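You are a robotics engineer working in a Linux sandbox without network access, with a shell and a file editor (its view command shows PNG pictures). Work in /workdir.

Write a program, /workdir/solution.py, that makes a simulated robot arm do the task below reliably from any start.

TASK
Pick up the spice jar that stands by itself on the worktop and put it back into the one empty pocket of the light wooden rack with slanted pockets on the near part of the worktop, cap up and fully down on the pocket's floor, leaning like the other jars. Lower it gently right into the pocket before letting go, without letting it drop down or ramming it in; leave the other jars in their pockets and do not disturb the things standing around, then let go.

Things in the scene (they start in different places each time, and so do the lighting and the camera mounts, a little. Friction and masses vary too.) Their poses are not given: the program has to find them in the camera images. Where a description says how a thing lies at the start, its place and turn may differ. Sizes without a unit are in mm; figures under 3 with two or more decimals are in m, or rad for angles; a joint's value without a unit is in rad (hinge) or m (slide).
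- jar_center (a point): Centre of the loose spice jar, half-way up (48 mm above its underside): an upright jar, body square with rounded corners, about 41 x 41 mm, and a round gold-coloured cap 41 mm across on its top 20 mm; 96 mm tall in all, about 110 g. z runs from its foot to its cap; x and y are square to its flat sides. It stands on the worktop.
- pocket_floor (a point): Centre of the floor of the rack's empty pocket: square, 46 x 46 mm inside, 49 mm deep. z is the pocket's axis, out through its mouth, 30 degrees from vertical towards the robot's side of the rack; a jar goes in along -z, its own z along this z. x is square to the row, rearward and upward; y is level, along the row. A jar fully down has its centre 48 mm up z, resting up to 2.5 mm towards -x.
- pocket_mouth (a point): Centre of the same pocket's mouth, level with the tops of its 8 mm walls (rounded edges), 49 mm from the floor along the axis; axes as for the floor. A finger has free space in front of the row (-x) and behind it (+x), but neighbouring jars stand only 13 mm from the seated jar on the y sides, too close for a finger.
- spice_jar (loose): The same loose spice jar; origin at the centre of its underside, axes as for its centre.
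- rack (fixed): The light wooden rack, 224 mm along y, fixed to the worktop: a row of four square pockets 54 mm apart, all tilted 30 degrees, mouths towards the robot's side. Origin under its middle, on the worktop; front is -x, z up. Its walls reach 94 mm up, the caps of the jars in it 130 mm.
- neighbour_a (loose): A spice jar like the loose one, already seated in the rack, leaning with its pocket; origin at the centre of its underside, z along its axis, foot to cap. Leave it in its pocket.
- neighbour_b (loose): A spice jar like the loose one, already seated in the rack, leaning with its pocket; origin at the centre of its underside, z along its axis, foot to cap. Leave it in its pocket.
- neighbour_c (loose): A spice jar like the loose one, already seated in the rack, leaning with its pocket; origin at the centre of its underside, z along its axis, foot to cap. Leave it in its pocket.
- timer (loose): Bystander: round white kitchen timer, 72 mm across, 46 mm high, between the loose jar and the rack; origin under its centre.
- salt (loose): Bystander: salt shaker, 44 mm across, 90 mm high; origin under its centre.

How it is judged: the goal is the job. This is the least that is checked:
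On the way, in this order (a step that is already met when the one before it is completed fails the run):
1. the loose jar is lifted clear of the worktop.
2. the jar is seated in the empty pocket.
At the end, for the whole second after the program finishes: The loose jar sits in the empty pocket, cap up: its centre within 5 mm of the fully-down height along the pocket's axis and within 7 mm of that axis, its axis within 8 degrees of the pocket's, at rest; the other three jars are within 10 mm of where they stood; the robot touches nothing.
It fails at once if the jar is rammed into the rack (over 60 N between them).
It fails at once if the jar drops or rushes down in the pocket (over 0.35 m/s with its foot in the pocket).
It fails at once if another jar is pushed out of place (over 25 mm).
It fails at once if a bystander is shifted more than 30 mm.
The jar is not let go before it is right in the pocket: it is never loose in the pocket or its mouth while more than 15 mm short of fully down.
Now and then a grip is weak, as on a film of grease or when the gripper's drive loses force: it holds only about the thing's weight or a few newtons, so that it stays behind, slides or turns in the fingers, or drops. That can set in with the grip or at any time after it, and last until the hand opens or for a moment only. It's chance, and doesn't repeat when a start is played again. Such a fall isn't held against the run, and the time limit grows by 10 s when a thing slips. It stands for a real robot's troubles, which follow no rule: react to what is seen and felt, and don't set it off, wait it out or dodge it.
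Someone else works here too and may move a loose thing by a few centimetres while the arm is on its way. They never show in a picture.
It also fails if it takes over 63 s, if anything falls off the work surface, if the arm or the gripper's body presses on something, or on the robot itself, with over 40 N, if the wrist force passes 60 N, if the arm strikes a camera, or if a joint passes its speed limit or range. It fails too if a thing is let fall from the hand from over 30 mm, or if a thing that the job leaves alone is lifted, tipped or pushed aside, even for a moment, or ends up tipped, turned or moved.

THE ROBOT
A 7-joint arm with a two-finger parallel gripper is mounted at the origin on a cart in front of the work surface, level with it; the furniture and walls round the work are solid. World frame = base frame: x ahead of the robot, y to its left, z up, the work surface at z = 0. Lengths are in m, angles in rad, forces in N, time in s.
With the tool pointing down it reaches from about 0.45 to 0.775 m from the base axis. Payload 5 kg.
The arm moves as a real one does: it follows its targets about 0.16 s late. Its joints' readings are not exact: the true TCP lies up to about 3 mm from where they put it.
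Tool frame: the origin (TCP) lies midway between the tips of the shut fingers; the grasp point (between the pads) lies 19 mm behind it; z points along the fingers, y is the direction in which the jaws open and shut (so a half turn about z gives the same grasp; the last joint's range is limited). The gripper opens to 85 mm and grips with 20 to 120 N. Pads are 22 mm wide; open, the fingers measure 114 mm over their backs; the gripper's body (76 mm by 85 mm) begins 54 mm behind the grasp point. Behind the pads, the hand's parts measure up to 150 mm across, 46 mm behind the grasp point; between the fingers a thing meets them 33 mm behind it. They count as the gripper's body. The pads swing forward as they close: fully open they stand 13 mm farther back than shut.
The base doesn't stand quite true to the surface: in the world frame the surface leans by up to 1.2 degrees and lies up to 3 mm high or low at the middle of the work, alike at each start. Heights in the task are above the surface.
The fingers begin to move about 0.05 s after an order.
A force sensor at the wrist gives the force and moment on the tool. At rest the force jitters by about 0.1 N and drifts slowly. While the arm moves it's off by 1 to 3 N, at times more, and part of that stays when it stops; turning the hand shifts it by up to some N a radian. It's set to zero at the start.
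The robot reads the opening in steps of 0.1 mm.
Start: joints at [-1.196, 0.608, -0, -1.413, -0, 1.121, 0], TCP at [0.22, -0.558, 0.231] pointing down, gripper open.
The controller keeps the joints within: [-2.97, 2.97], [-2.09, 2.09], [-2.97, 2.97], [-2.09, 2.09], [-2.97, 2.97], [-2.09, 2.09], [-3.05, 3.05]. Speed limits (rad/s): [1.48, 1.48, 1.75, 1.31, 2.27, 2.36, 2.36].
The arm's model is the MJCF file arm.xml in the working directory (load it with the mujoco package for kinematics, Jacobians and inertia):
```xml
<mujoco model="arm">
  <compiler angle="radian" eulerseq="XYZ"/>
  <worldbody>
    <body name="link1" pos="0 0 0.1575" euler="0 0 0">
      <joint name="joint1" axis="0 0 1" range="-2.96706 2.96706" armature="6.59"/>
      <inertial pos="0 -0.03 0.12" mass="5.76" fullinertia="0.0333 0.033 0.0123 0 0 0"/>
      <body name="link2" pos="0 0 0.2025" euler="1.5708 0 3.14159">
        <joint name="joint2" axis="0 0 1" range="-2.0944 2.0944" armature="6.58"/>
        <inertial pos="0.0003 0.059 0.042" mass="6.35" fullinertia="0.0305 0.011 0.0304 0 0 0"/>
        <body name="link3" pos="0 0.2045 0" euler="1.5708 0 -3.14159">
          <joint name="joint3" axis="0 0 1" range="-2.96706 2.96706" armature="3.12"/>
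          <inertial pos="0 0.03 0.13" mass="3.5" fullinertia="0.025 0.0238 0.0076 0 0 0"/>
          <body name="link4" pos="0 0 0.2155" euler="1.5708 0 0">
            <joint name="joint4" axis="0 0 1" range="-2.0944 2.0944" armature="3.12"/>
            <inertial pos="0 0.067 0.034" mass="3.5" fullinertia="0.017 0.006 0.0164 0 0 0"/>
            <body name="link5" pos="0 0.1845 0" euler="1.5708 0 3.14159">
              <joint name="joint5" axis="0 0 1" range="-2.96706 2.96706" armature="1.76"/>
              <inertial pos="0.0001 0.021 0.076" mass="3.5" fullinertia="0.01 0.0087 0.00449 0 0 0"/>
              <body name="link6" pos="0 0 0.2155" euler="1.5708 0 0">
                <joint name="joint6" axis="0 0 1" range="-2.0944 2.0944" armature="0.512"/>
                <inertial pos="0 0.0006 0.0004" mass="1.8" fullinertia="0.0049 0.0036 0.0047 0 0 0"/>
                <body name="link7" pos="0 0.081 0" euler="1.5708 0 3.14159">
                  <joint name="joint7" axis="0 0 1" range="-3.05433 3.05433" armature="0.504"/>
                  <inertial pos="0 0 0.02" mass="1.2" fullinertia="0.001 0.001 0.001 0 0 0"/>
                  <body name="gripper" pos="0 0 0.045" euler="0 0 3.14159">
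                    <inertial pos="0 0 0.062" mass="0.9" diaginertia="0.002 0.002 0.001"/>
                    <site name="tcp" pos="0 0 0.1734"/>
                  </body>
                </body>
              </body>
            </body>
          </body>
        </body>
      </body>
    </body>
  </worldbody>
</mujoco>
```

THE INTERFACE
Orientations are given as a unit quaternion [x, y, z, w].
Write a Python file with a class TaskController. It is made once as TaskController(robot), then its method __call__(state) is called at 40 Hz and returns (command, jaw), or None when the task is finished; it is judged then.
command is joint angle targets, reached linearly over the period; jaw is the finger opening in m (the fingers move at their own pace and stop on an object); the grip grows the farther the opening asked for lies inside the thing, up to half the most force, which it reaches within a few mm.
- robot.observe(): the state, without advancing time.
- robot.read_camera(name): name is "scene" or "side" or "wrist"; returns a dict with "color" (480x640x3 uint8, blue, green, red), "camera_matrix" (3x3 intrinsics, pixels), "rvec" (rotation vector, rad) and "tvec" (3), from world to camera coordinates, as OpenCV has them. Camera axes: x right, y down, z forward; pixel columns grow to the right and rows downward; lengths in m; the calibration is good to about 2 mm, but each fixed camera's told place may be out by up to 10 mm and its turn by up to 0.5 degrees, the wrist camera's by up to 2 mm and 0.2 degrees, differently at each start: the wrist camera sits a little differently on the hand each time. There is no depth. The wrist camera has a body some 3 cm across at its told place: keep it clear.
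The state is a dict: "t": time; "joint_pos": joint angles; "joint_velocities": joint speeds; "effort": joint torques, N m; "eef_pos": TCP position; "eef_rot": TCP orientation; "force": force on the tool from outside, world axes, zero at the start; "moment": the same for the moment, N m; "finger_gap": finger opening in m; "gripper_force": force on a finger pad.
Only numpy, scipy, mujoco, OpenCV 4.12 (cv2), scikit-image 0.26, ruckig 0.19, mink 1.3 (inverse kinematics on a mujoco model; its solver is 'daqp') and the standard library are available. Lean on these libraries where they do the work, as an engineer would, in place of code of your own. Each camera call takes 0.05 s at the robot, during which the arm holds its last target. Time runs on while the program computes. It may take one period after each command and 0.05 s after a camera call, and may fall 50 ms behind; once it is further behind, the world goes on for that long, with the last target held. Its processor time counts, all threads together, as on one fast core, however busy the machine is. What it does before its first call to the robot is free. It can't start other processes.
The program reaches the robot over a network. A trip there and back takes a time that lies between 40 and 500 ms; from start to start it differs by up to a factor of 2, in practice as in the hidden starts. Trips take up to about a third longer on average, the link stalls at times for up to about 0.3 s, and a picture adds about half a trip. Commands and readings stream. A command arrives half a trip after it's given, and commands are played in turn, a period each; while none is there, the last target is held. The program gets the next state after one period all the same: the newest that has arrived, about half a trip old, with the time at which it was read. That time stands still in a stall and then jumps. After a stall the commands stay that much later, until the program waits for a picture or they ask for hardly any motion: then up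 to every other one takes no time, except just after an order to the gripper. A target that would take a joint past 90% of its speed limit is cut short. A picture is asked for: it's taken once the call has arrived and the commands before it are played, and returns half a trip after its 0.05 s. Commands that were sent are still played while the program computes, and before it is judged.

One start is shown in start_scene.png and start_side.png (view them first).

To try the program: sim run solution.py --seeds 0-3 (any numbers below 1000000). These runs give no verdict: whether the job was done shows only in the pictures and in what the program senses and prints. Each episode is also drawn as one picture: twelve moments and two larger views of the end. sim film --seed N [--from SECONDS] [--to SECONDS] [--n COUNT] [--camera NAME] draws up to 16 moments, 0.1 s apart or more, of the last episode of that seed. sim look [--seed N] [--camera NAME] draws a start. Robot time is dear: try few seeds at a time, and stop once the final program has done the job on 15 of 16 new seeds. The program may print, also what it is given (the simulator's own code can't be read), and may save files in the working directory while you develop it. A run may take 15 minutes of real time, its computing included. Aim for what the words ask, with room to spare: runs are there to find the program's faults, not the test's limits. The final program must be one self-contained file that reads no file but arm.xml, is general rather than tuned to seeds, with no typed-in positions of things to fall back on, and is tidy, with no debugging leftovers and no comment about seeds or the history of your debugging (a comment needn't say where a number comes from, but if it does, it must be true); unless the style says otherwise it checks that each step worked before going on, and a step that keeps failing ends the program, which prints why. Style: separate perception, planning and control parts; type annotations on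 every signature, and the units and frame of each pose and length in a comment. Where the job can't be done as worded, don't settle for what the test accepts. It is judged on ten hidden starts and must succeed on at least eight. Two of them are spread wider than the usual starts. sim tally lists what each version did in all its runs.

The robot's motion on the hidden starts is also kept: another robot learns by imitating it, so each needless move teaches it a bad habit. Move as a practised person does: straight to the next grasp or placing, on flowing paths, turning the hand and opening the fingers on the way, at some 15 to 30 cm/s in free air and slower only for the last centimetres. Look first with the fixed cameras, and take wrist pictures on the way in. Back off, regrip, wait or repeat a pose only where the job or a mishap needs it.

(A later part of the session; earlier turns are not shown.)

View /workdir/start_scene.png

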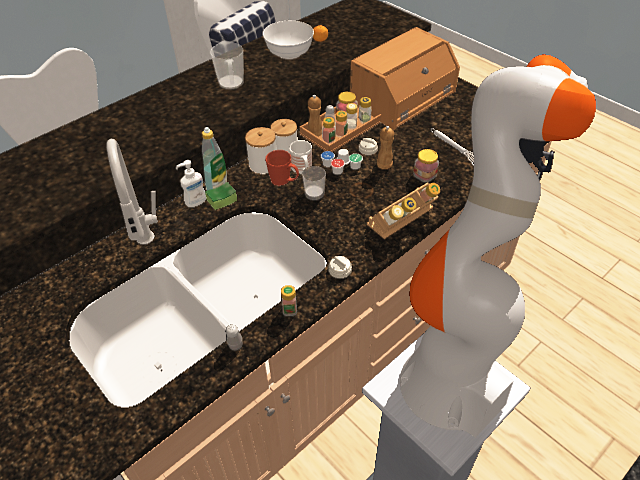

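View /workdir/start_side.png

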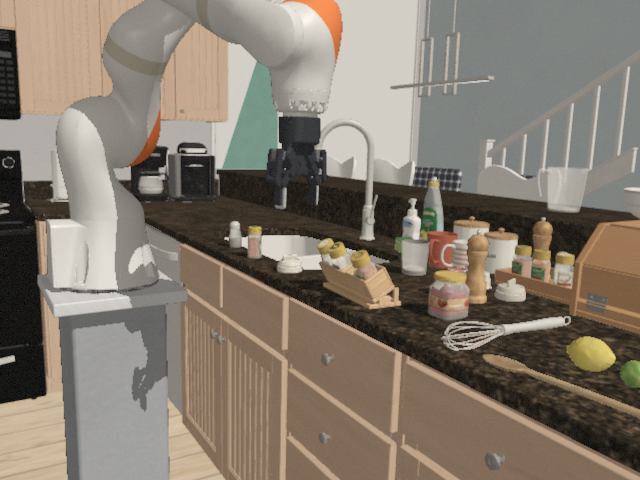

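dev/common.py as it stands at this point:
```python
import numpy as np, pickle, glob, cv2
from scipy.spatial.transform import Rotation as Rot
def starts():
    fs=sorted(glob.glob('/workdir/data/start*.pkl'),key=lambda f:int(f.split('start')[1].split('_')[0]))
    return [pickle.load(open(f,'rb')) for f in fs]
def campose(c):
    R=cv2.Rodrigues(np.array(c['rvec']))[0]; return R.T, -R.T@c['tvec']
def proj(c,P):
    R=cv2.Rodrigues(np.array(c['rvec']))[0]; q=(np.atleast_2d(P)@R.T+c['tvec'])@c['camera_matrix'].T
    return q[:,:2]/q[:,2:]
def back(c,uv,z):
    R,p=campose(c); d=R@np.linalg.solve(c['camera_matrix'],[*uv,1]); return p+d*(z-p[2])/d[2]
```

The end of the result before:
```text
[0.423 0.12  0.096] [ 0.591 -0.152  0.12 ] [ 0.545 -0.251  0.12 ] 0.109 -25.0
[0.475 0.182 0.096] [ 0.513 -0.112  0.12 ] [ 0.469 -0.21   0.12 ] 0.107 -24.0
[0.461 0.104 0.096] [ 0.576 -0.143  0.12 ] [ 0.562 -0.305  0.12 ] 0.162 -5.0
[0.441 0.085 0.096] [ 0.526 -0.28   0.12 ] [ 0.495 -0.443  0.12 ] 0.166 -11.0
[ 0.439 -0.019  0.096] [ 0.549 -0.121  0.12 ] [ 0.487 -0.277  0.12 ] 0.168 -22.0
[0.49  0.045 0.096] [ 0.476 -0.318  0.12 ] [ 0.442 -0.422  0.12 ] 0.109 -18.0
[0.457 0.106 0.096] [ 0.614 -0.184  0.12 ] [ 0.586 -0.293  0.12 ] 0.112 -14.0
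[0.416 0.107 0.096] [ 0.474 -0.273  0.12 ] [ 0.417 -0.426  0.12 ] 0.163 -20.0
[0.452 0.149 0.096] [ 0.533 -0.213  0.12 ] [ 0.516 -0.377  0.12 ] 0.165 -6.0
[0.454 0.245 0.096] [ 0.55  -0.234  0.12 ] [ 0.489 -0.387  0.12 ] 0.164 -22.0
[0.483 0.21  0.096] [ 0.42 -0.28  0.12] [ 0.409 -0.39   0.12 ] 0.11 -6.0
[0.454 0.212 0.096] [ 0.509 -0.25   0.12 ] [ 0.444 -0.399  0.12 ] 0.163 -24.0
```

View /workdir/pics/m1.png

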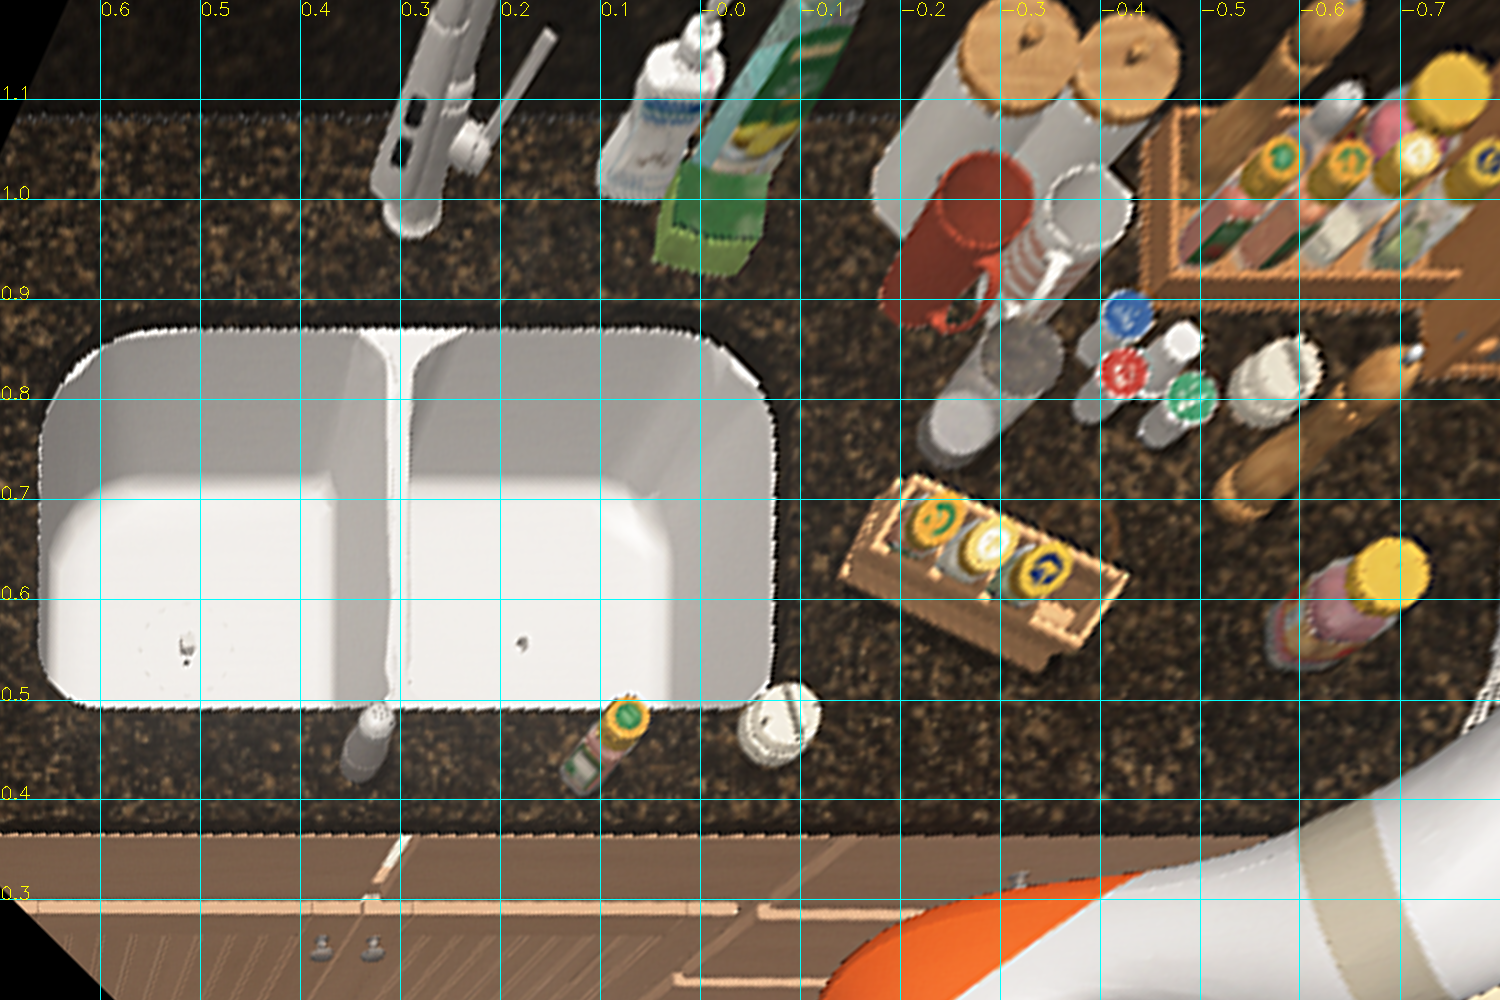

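```bash
cd /workdir/dev; cat > c.py <<'E'
from common import *
S=starts()
rows=[]
for i in [0,1,5,7,9]:
    im=S[i]['scene']['color'][160:330,260:450]
    h=cv2.cvtColor(im,cv2.COLOR_BGR2HSV)
    b,g,r=[im[...,k].astype(float) for k in range(3)]
    y=np.clip((g-b)/(r+20)*400,0,255).astype('uint8')
    t=[im,cv2.applyColorMap(np.clip((h[...,0].astype(int)-5)*8,0,255).astype('uint8'),cv2.COLORMAP_JET)*(h[...,2:]>90),cv2.applyColorMap(h[...,1],cv2.COLORMAP_JET)*(h[...,2:]>90),cv2.applyColorMap(y,cv2.COLORMAP_JET)]
    rows.append(cv2.resize(np.hstack(t),None,fx=2.3,fy=2.3,interpolation=cv2.INTER_NEAREST))
cv2.imwrite('/workdir/pics/m1.png',np.vstack(rows))
E
python c.py
```

View /workdir/pics/m1.png

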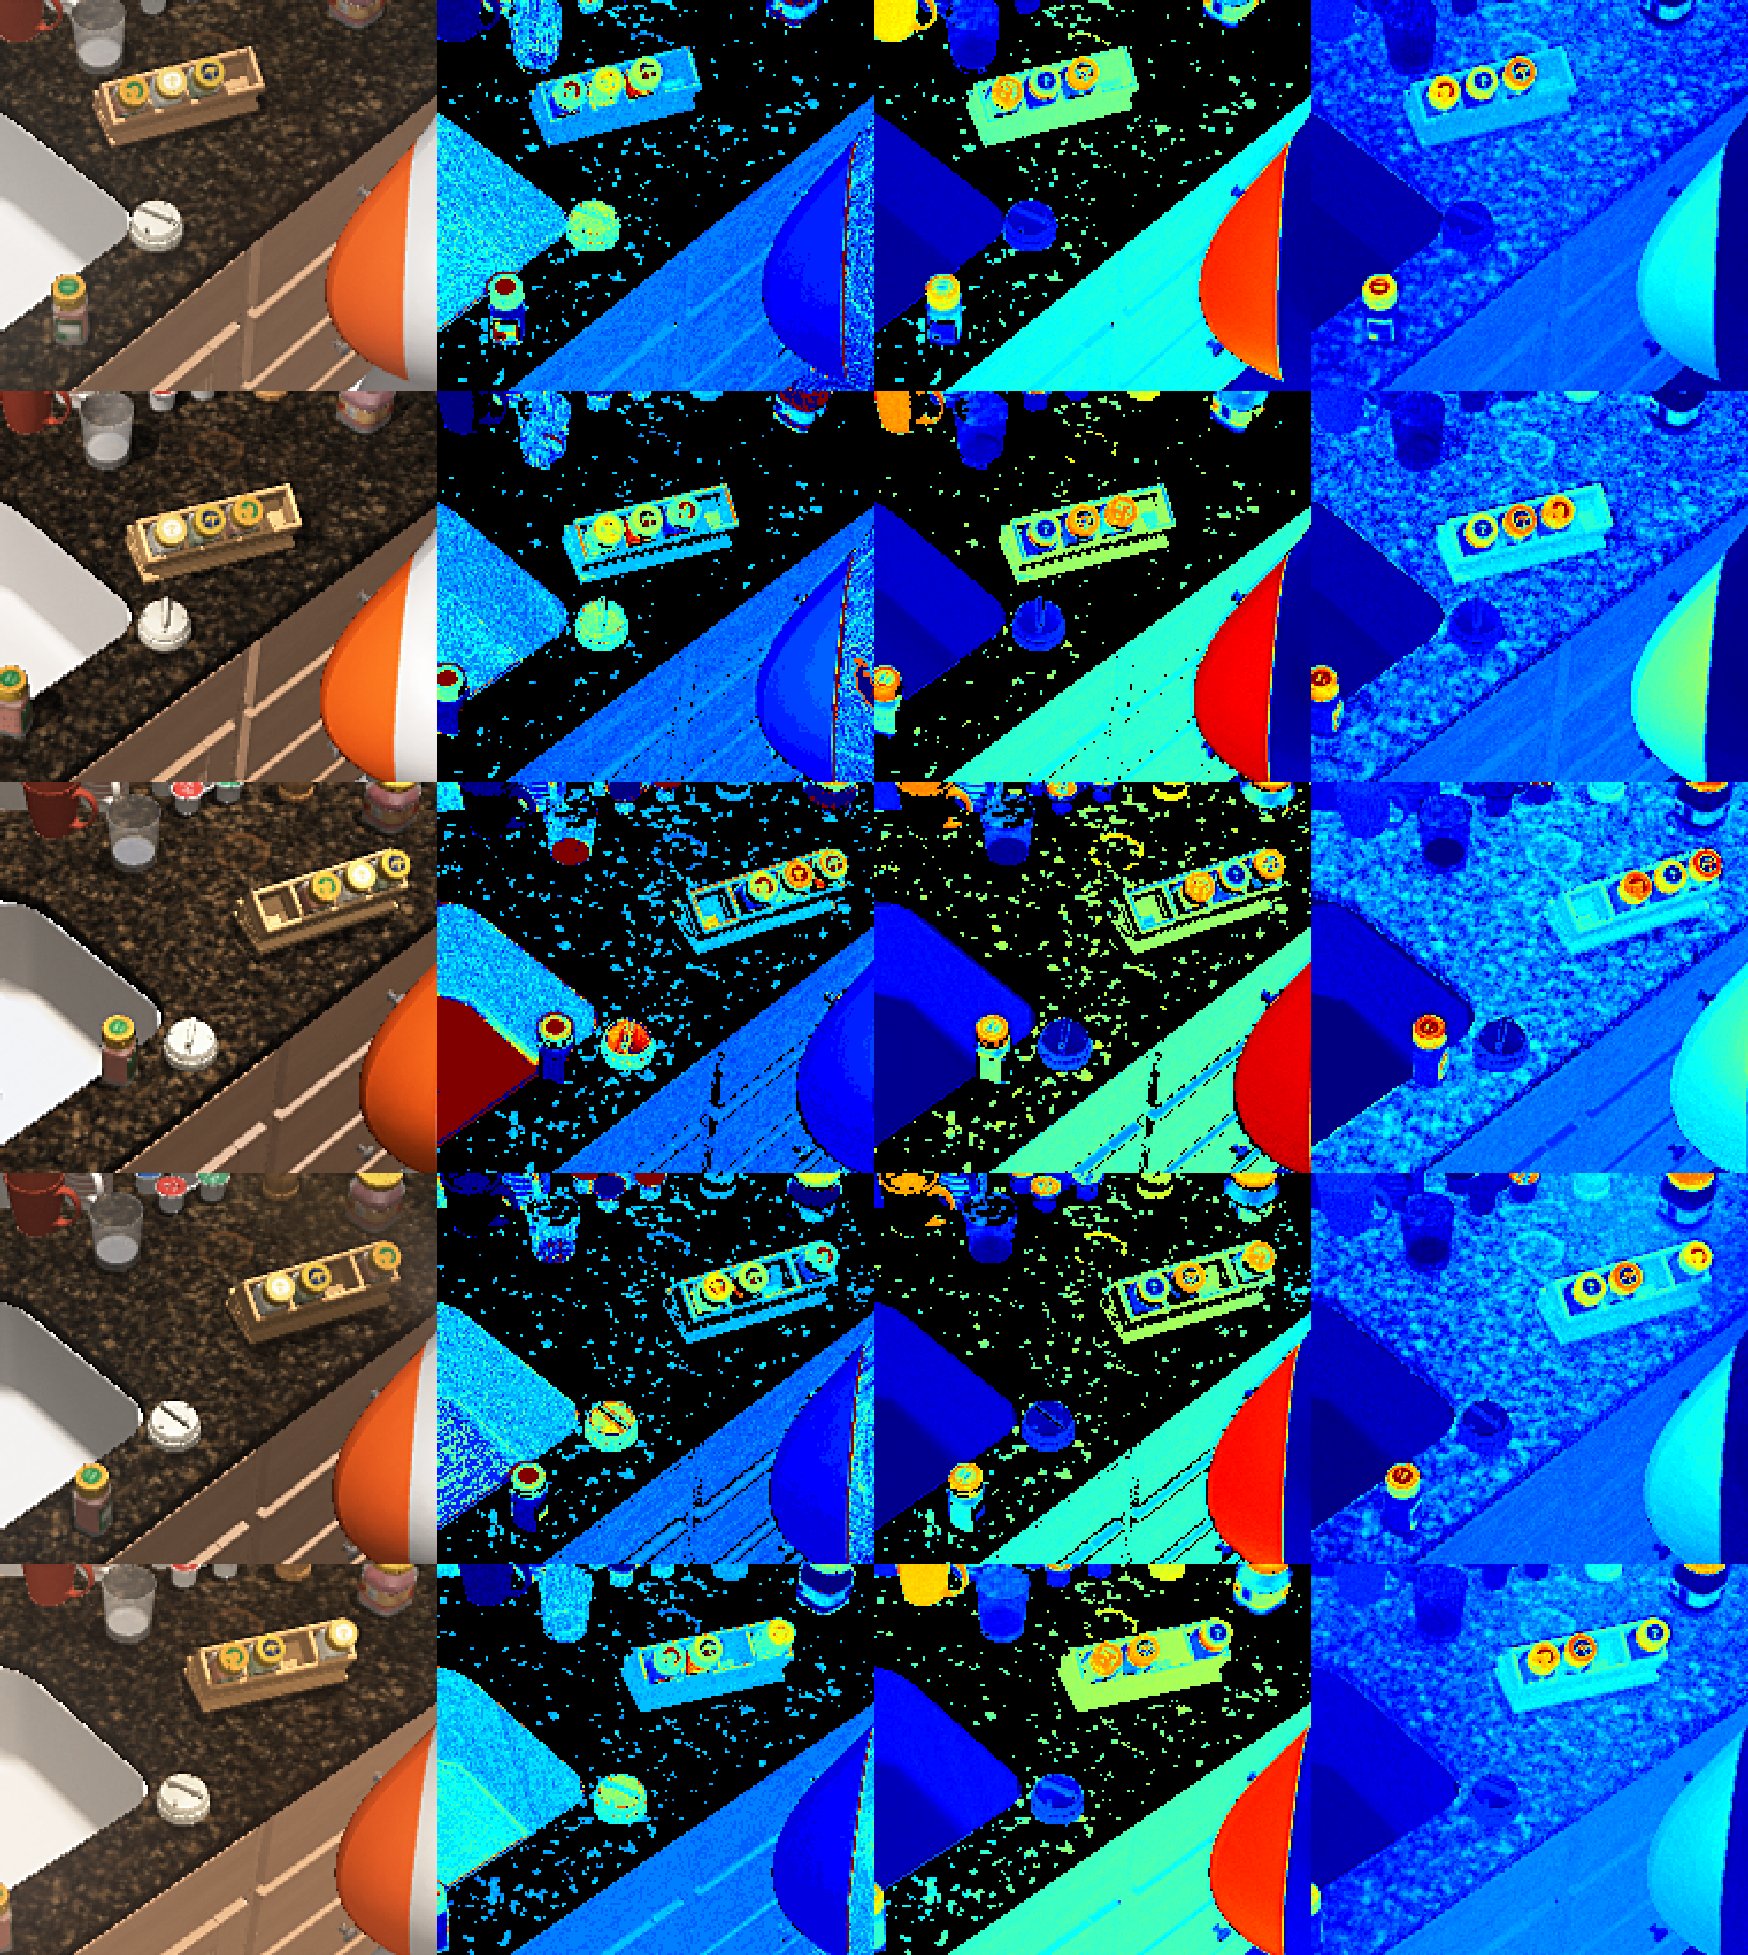

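```bash
cd /workdir/dev; cat > base.py <<'E'
import numpy as np, cv2, mujoco, mink, pickle, os, time
from scipy.spatial.transform import Rotation as Rot
VMAX=np.array([1.48,1.48,1.75,1.31,2.27,2.36,2.36])
def campose(c):
    R=cv2.Rodrigues(np.array(c['rvec']))[0]; return R.T, -R.T@c['tvec']
def back(c,uv,z):
    R,p=campose(c); d=R@np.linalg.solve(c['camera_matrix'],[*uv,1]); return p+d*(z-p[2])/d[2]
def T(p=(0,0,0),R=np.eye(3)):
    M=np.eye(4);M[:3,:3]=R;M[:3,3]=p;return M
def rot(a,d): return T(R=Rot.from_euler(a,d,degrees=True).as_matrix())
class Arm:
    def __init__(s):
        s.m=mujoco.MjModel.from_xml_path('/workdir/arm.xml'); s.c=mink.Configuration(s.m)
        s.t=mink.FrameTask('tcp','site',1.,.3,lm_damping=.01); s.p=mink.PostureTask(s.m,cost=np.array([0,0,.003,0,0,0,0])+1e-4); s.p.set_target(np.zeros(7))
        s.l=[mink.ConfigurationLimit(s.m,min_distance_from_limits=.02)]
    def fk(s,q):
        s.c.update(q); return s.c.get_transform_frame_to_world('tcp','site').as_matrix()
    def ik(s,M,q):
        s.c.update(q); s.t.set_target(mink.SE3.from_matrix(M))
        for i in range(40):
            v=mink.solve_ik(s.c,[s.t,s.p],1.,'daqp',damping=1e-5,limits=s.l)
            v*=min(1,.4/max(1e-9,abs(v).max())); s.c.integrate_inplace(v,1.)
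            if abs(v).max()<1e-3: break
        return s.c.q.copy(), np.linalg.norm(s.t.compute_error(s.c)),i
    def traj(s,qs,v):
        t=[0]
        for a,b in zip(qs,qs[1:]):
            t.append(t[-1]+max(1e-3,np.linalg.norm(s.fk(a)[:3,3]-s.fk(b)[:3,3])/v,(abs(a-b)/VMAX/.6).max()))
        tt=np.arange(-.4,t[-1]+.425,.025); k=np.hanning(19)[1:-1];k/=k.sum()
        return np.array([np.convolve(np.interp(tt,t,c),k,'valid') for c in np.array(qs).T]).T
def caps(c):
    f=c['color'].astype('f'); g=(f[...,1]-f[...,0])/(f[...,2]+20)
    m=((g>.35)&(f[...,2]>60)&(f[...,2]>.85*f[...,1])).astype('uint8')
    out=[]
    for k in cv2.findContours(m,cv2.RETR_EXTERNAL,cv2.CHAIN_APPROX_NONE)[0]:
        (u,v),r=cv2.minEnclosingCircle(k)
        p=back(c,(u,v),.1)
        if 5.5<r<11 and np.hypot(*p[:2])<.76 and p[0]>.3: out.append((u,v))
    return out
def grasp(beta,g=.077):  # tool in jar frame, wrist+camera on +x side
    return T((0,0,g))@rot('y',beta)@rot('x',180)@T((0,0,.017))
E
cat > ex1.py.in <<'E'
class TaskController:
    def __init__(s,r): s.r=r; s.a=Arm(); s.g=None; s.d=[]
    def __call__(s,st):
        s.st=st
        if s.g is None: s.q=st['joint_pos'].copy(); s.g=s.run()
        return next(s.g,None)
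    def go(s,Ms,v=.3):
        qs=[s.q]
        for M in Ms:
            q,e,i=s.a.ik(M,qs[-1]); qs.append(q); print(q.round(2),round(e,4),i)
        for q in s.a.traj(qs,v): s.q=q; yield q,.085
        for i in range(8): yield s.q,.085
    def pic(s,n,cam='wrist'):
        c=s.r.read_camera(cam); c['name']=n; c['state']=s.r.observe(); s.d.append(c); return c
    def run(s):
        c=s.pic('scene','scene'); cs=sorted(caps(c),key=lambda u:-back(c,u,.1)[1]); print(cs)
        jar=back(c,cs[0],.088); jar[2]=0
        P=np.array([back(c,u,.112) for u in cs[1:]]); d=P[0]-P[-1]; psi=np.degrees(np.arctan2(-d[0],d[1]))
        mid=T((P[0]+P[-1])/2)@rot('z',psi)@rot('y',-30)@T((0,0,-.086))
        yield from s.go([mid@T((0.04,0,.125))@rot('z',-90)@grasp(25)]); s.pic('rackL')
        yield from s.go([mid@T((0.04,0.08,.125))@rot('z',-90)@grasp(25)]); s.pic('rackL2')
        yield from s.go([T(jar+[0,-.12,.14])@rot('z',-45)@grasp(25)]); s.pic('far')
        yield from s.go([T(jar)@rot('z',-45)@grasp(25)@T((0,0,-.075))]); s.pic('near')
        yield from s.go([T(jar)@rot('z',-10)@grasp(25)@T((0,0,-.075))]); s.pic('near2')
        pickle.dump(s.d,open(f'/workdir/data/ex1_{int(abs(c["tvec"][0])*1e6)}.pkl','wb'))
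E
cat base.py ex1.py.in > ex1.py; python - <<'E'
from base import *
import common
for d in common.starts(): print([back(d['scene'],u,.1).round(2)[:2] for u in caps(d['scene'])])
a=Arm();q=np.array([-1.196, 0.608, -0, -1.413, -0, 1.121, 0])
t=time.time();print(a.ik(T((.55,-.2,.036))@rot('z',-20)@rot('y',-30)@T((0.04,0,.125))@rot('z',-90)@grasp(25),q),time.time()-t)
E
cd ..; sim run dev/ex1.py --seeds 2-3
```

```text
[array([0.42, 0.12]), array([ 0.61, -0.16]), array([ 0.58, -0.21]), array([ 0.56, -0.26])]
[array([0.47, 0.19]), array([ 0.52, -0.12]), array([ 0.5 , -0.17]), array([ 0.48, -0.22])]
[array([0.45, 0.11]), array([ 0.59, -0.15])]
[array([0.43, 0.09]), array([ 0.51, -0.46])]
[array([ 0.43, -0.01]), array([ 0.57, -0.14]), array([ 0.52, -0.24]), array([ 0.5 , -0.29])]
[array([0.48, 0.05]), array([ 0.49, -0.33]), array([ 0.47, -0.38]), array([ 0.45, -0.44])]
[array([0.45, 0.11]), array([ 0.63, -0.2 ]), array([ 0.61, -0.25]), array([ 0.6, -0.3])]
[array([0.42, 0.11]), array([ 0.49, -0.29]), array([ 0.47, -0.34]), array([ 0.43, -0.44])]
[array([0.45, 0.15]), array([ 0.55, -0.22]), array([ 0.54, -0.28]), array([ 0.53, -0.39])]
[array([0.45, 0.25]), array([ 0.57, -0.25]), array([ 0.54, -0.3 ]), array([ 0.5, -0.4])]
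[array([0.48, 0.22])]
[array([0.45, 0.22]), array([ 0.52, -0.26]), array([ 0.48, -0.36]), array([ 0.45, -0.41])]
(array([-6.46427152e-01,  3.54104129e-01,  1.67737934e-03, -2.06988035e+00,
        1.08555890e+00,  6.50812457e-01,  2.81284710e-01]), np.float64(3.8881925878820526e-07), 16) 0.004690408706665039
seed 2: ran (8.81 s)
  peaks (forces smoothed over 0.04 s; joint_speed as a share of its limit): {'wrist_N': 2.41, 'joint_speed': 0.59}; upsets: ['spice_jar was moved 19 mm at 5.7 s']
  printed:
    [(263.78570556640625, 286.78570556640625), (333.32757568359375, 220.1896514892578), (350.0, 216.0), (367.0, 212.0)]
    [-0.61  0.32  0.   -2.07  1.02  0.64  0.43] 0.0532 20
    [-0.4   0.32  0.   -2.07  1.02  0.52  0.6 ] 0.0651 12
    [-0.04  0.6   0.   -1.6   0.3   1.29  0.61] 0.0 11
    [ 0.13  0.76  0.   -1.54  0.37  1.15  0.71] 0.0 9
    [ 0.25  0.86  0.   -1.33  0.18  1.36  0.35] 0.0 10
seed 3: ran (8.98 s)
  peaks (forces smoothed over 0.04 s; joint_speed as a share of its limit): {'wrist_N': 2.58, 'joint_speed': 0.5}; upsets: ['spice_jar was moved 25 mm at 4.4 s']
  printed:
    [(305.08209228515625, 278.5596923828125), (418.6612854003906, 180.9193572998047)]
    [-1.02  0.83  0.   -1.23  0.68  1.3   0.17] 0.0 14
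    [-0.95  0.69  0.   -1.49  0.73  1.18  0.14] 0.0 7
    [-0.23  0.56  0.   -1.67  0.23  1.3   0.45] 0.0 10
    [-0.04  0.69  0.   -1.67  0.32  1.13  0.56] 0.0 10
    [ 0.09  0.77  0.   -1.52  0.12  1.28  0.21] 0.0 10
seed 2 drawn, picture: /workdir/pics/film_14_2.png
seed 3 drawn, picture: /workdir/pics/film_14_3.png
2 run
```

```bash
cd /workdir/dev; cat > show.py <<'E'
import sys,pickle,glob,cv2,numpy as np
ims=[]
for f in sorted(glob.glob('/workdir/data/'+sys.argv[1]+'*.pkl')):
    for c in pickle.load(open(f,'rb'))[1:]:
        im=c['color'].copy(); cv2.putText(im,f"{c['name']} {c['state']['t']:.1f}",(5,20),0,.6,(0,255,255)); ims.append(im)
while len(ims)%3: ims.append(ims[0]*0)
cv2.imwrite('/workdir/pics/m1.png',np.vstack([np.hstack(ims[i:i+3]) for i in range(0,len(ims),3)]))
E
python show.py ex1
```

View /workdir/pics/m1.png

View /workdir/pics/film_14_2.png

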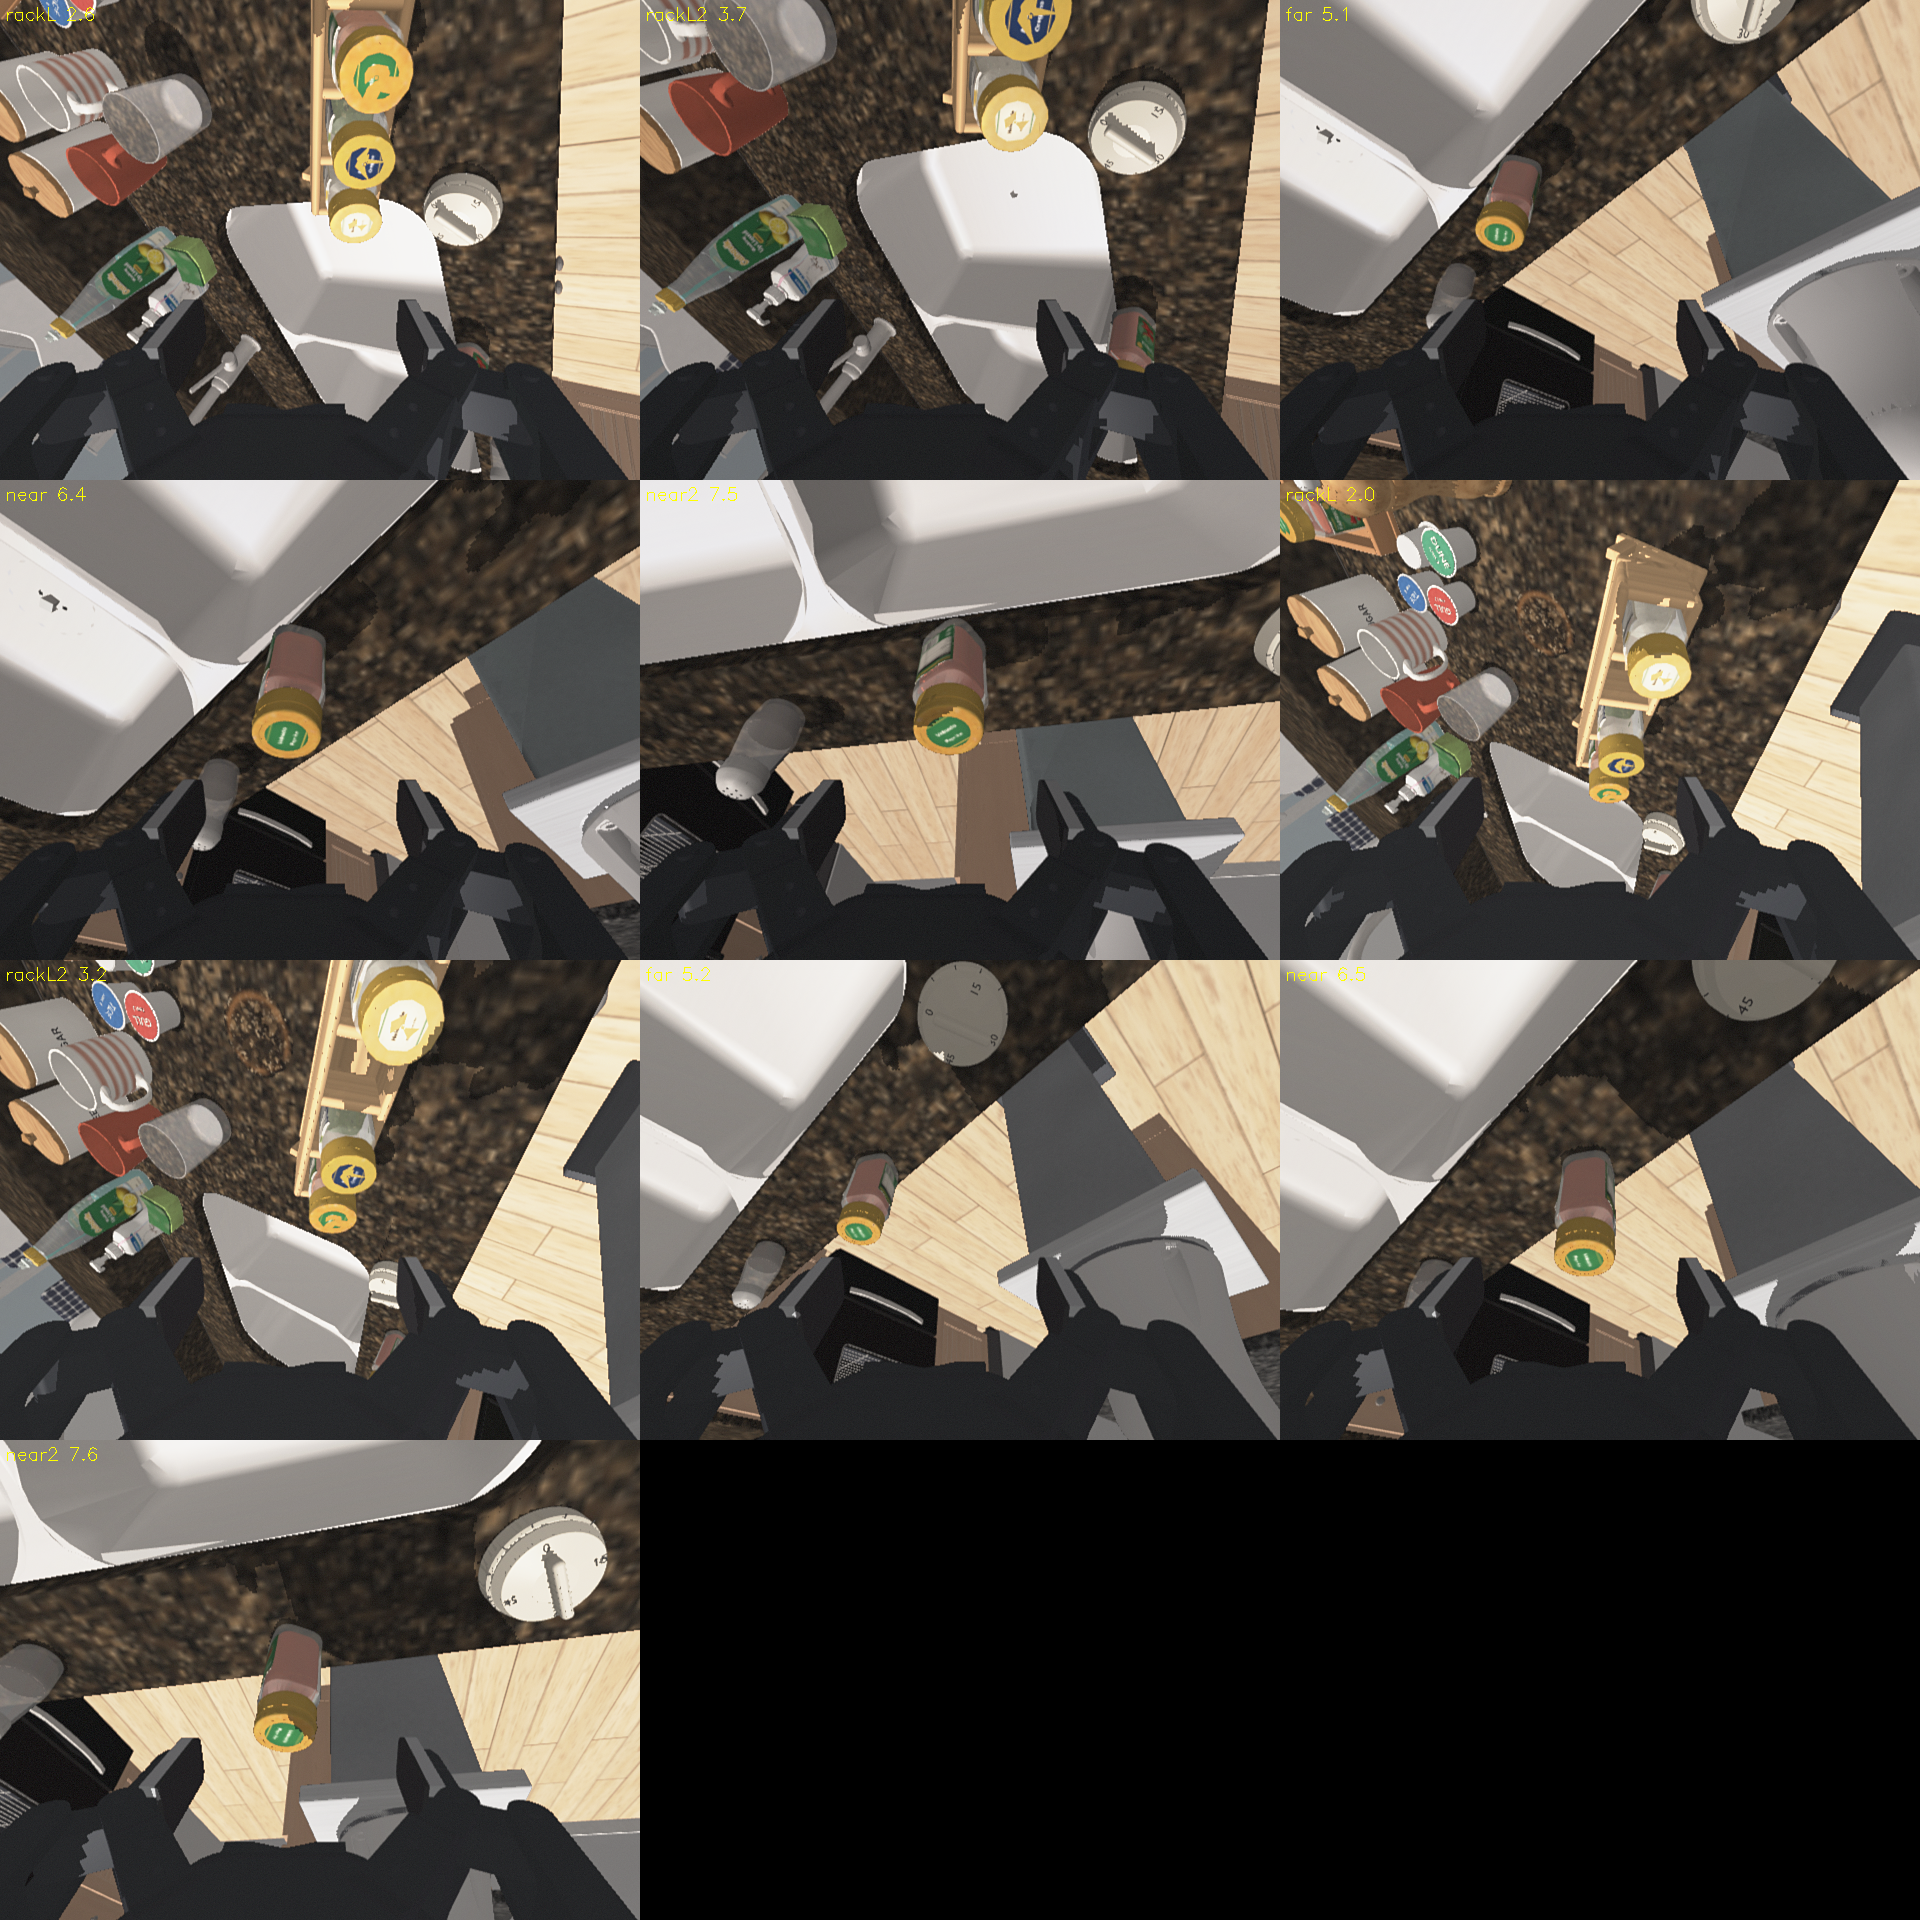

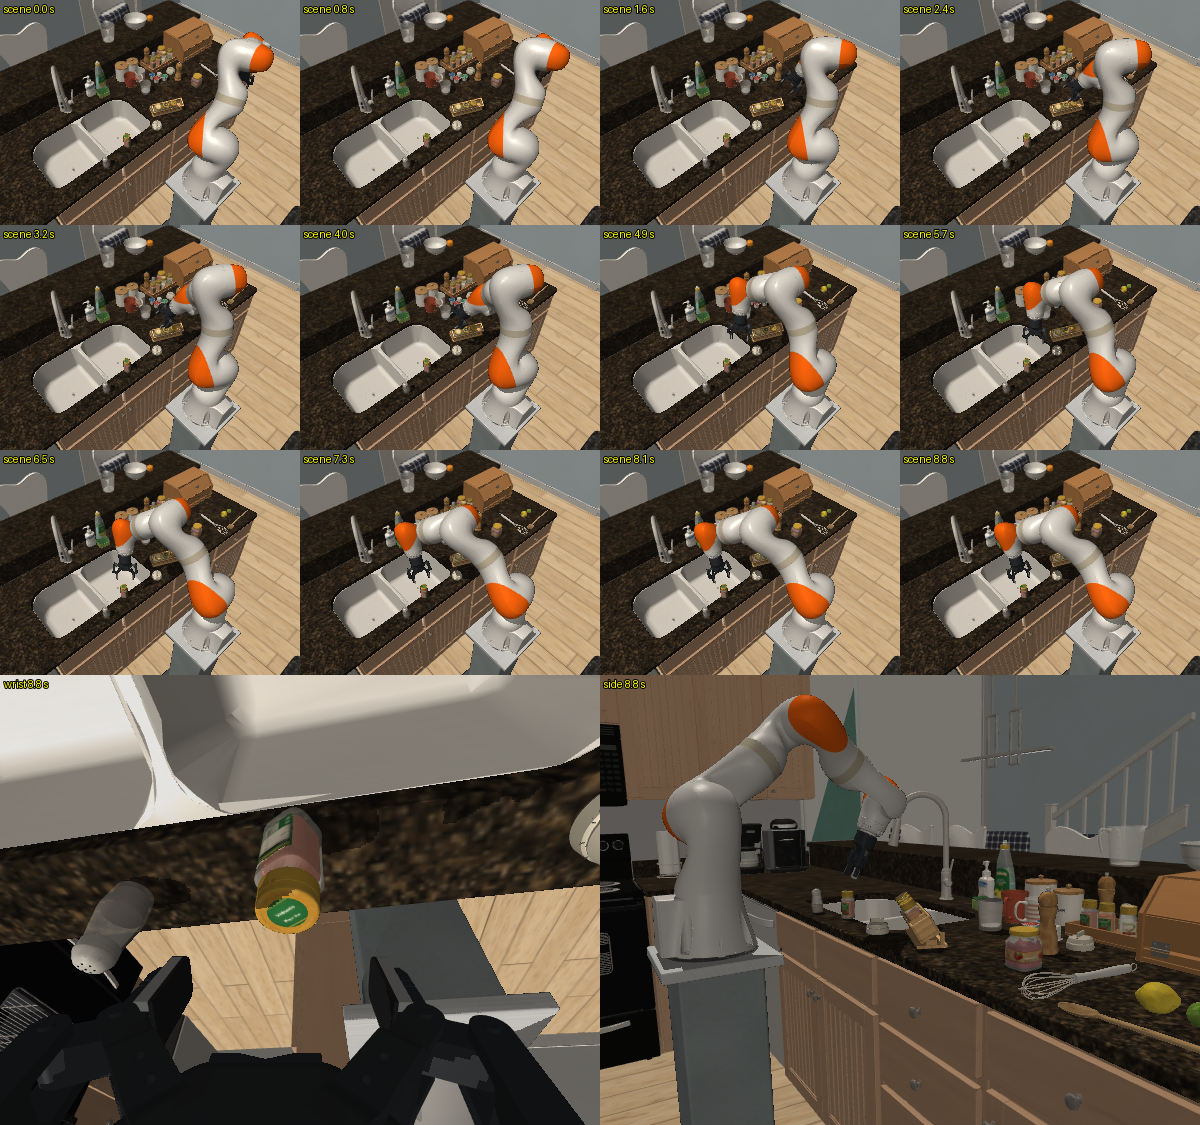

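```bash
cd /workdir/dev; cat > d.py <<'E'
from common import *
np.set_printoptions(precision=3,suppress=True)
S=starts()
fs=sorted(glob.glob('/workdir/data/ex1*')); D=[pickle.load(open(f,'rb')) for f in fs]
def crop(c,u,v,w,k): return cv2.resize(c['color'][v-w:v+w,u-w:u+w],None,fx=k,fy=k,interpolation=cv2.INTER_CUBIC)
a=[crop(D[0][4],290,210,80,4),crop(D[0][5],310,205,80,4),crop(D[1][4],305,250,80,4)]
b=[crop(D[1][1],365,130,80,4),crop(D[1][1],340,250,80,4),crop(D[1][2],350,160,80,4)]
c=[crop(S[3]['side'],385,270,40,8),crop(S[10]['side'],355,270,40,8),crop(S[9]['side'],245,245,40,8)]
cv2.imwrite('/workdir/pics/m1.png',np.vstack([np.hstack(x) for x in (a,b,c)]))
cv2.imwrite('/workdir/pics/m2.png',np.hstack([cv2.resize(S[0]['scene']['color'][110:260,50:200],None,fx=4,fy=4),cv2.resize(S[0]['side']['color'][100:250,260:410],None,fx=4,fy=4)]))
E
python d.py
```

View /workdir/pics/m1.png

View /workdir/pics/m2.png

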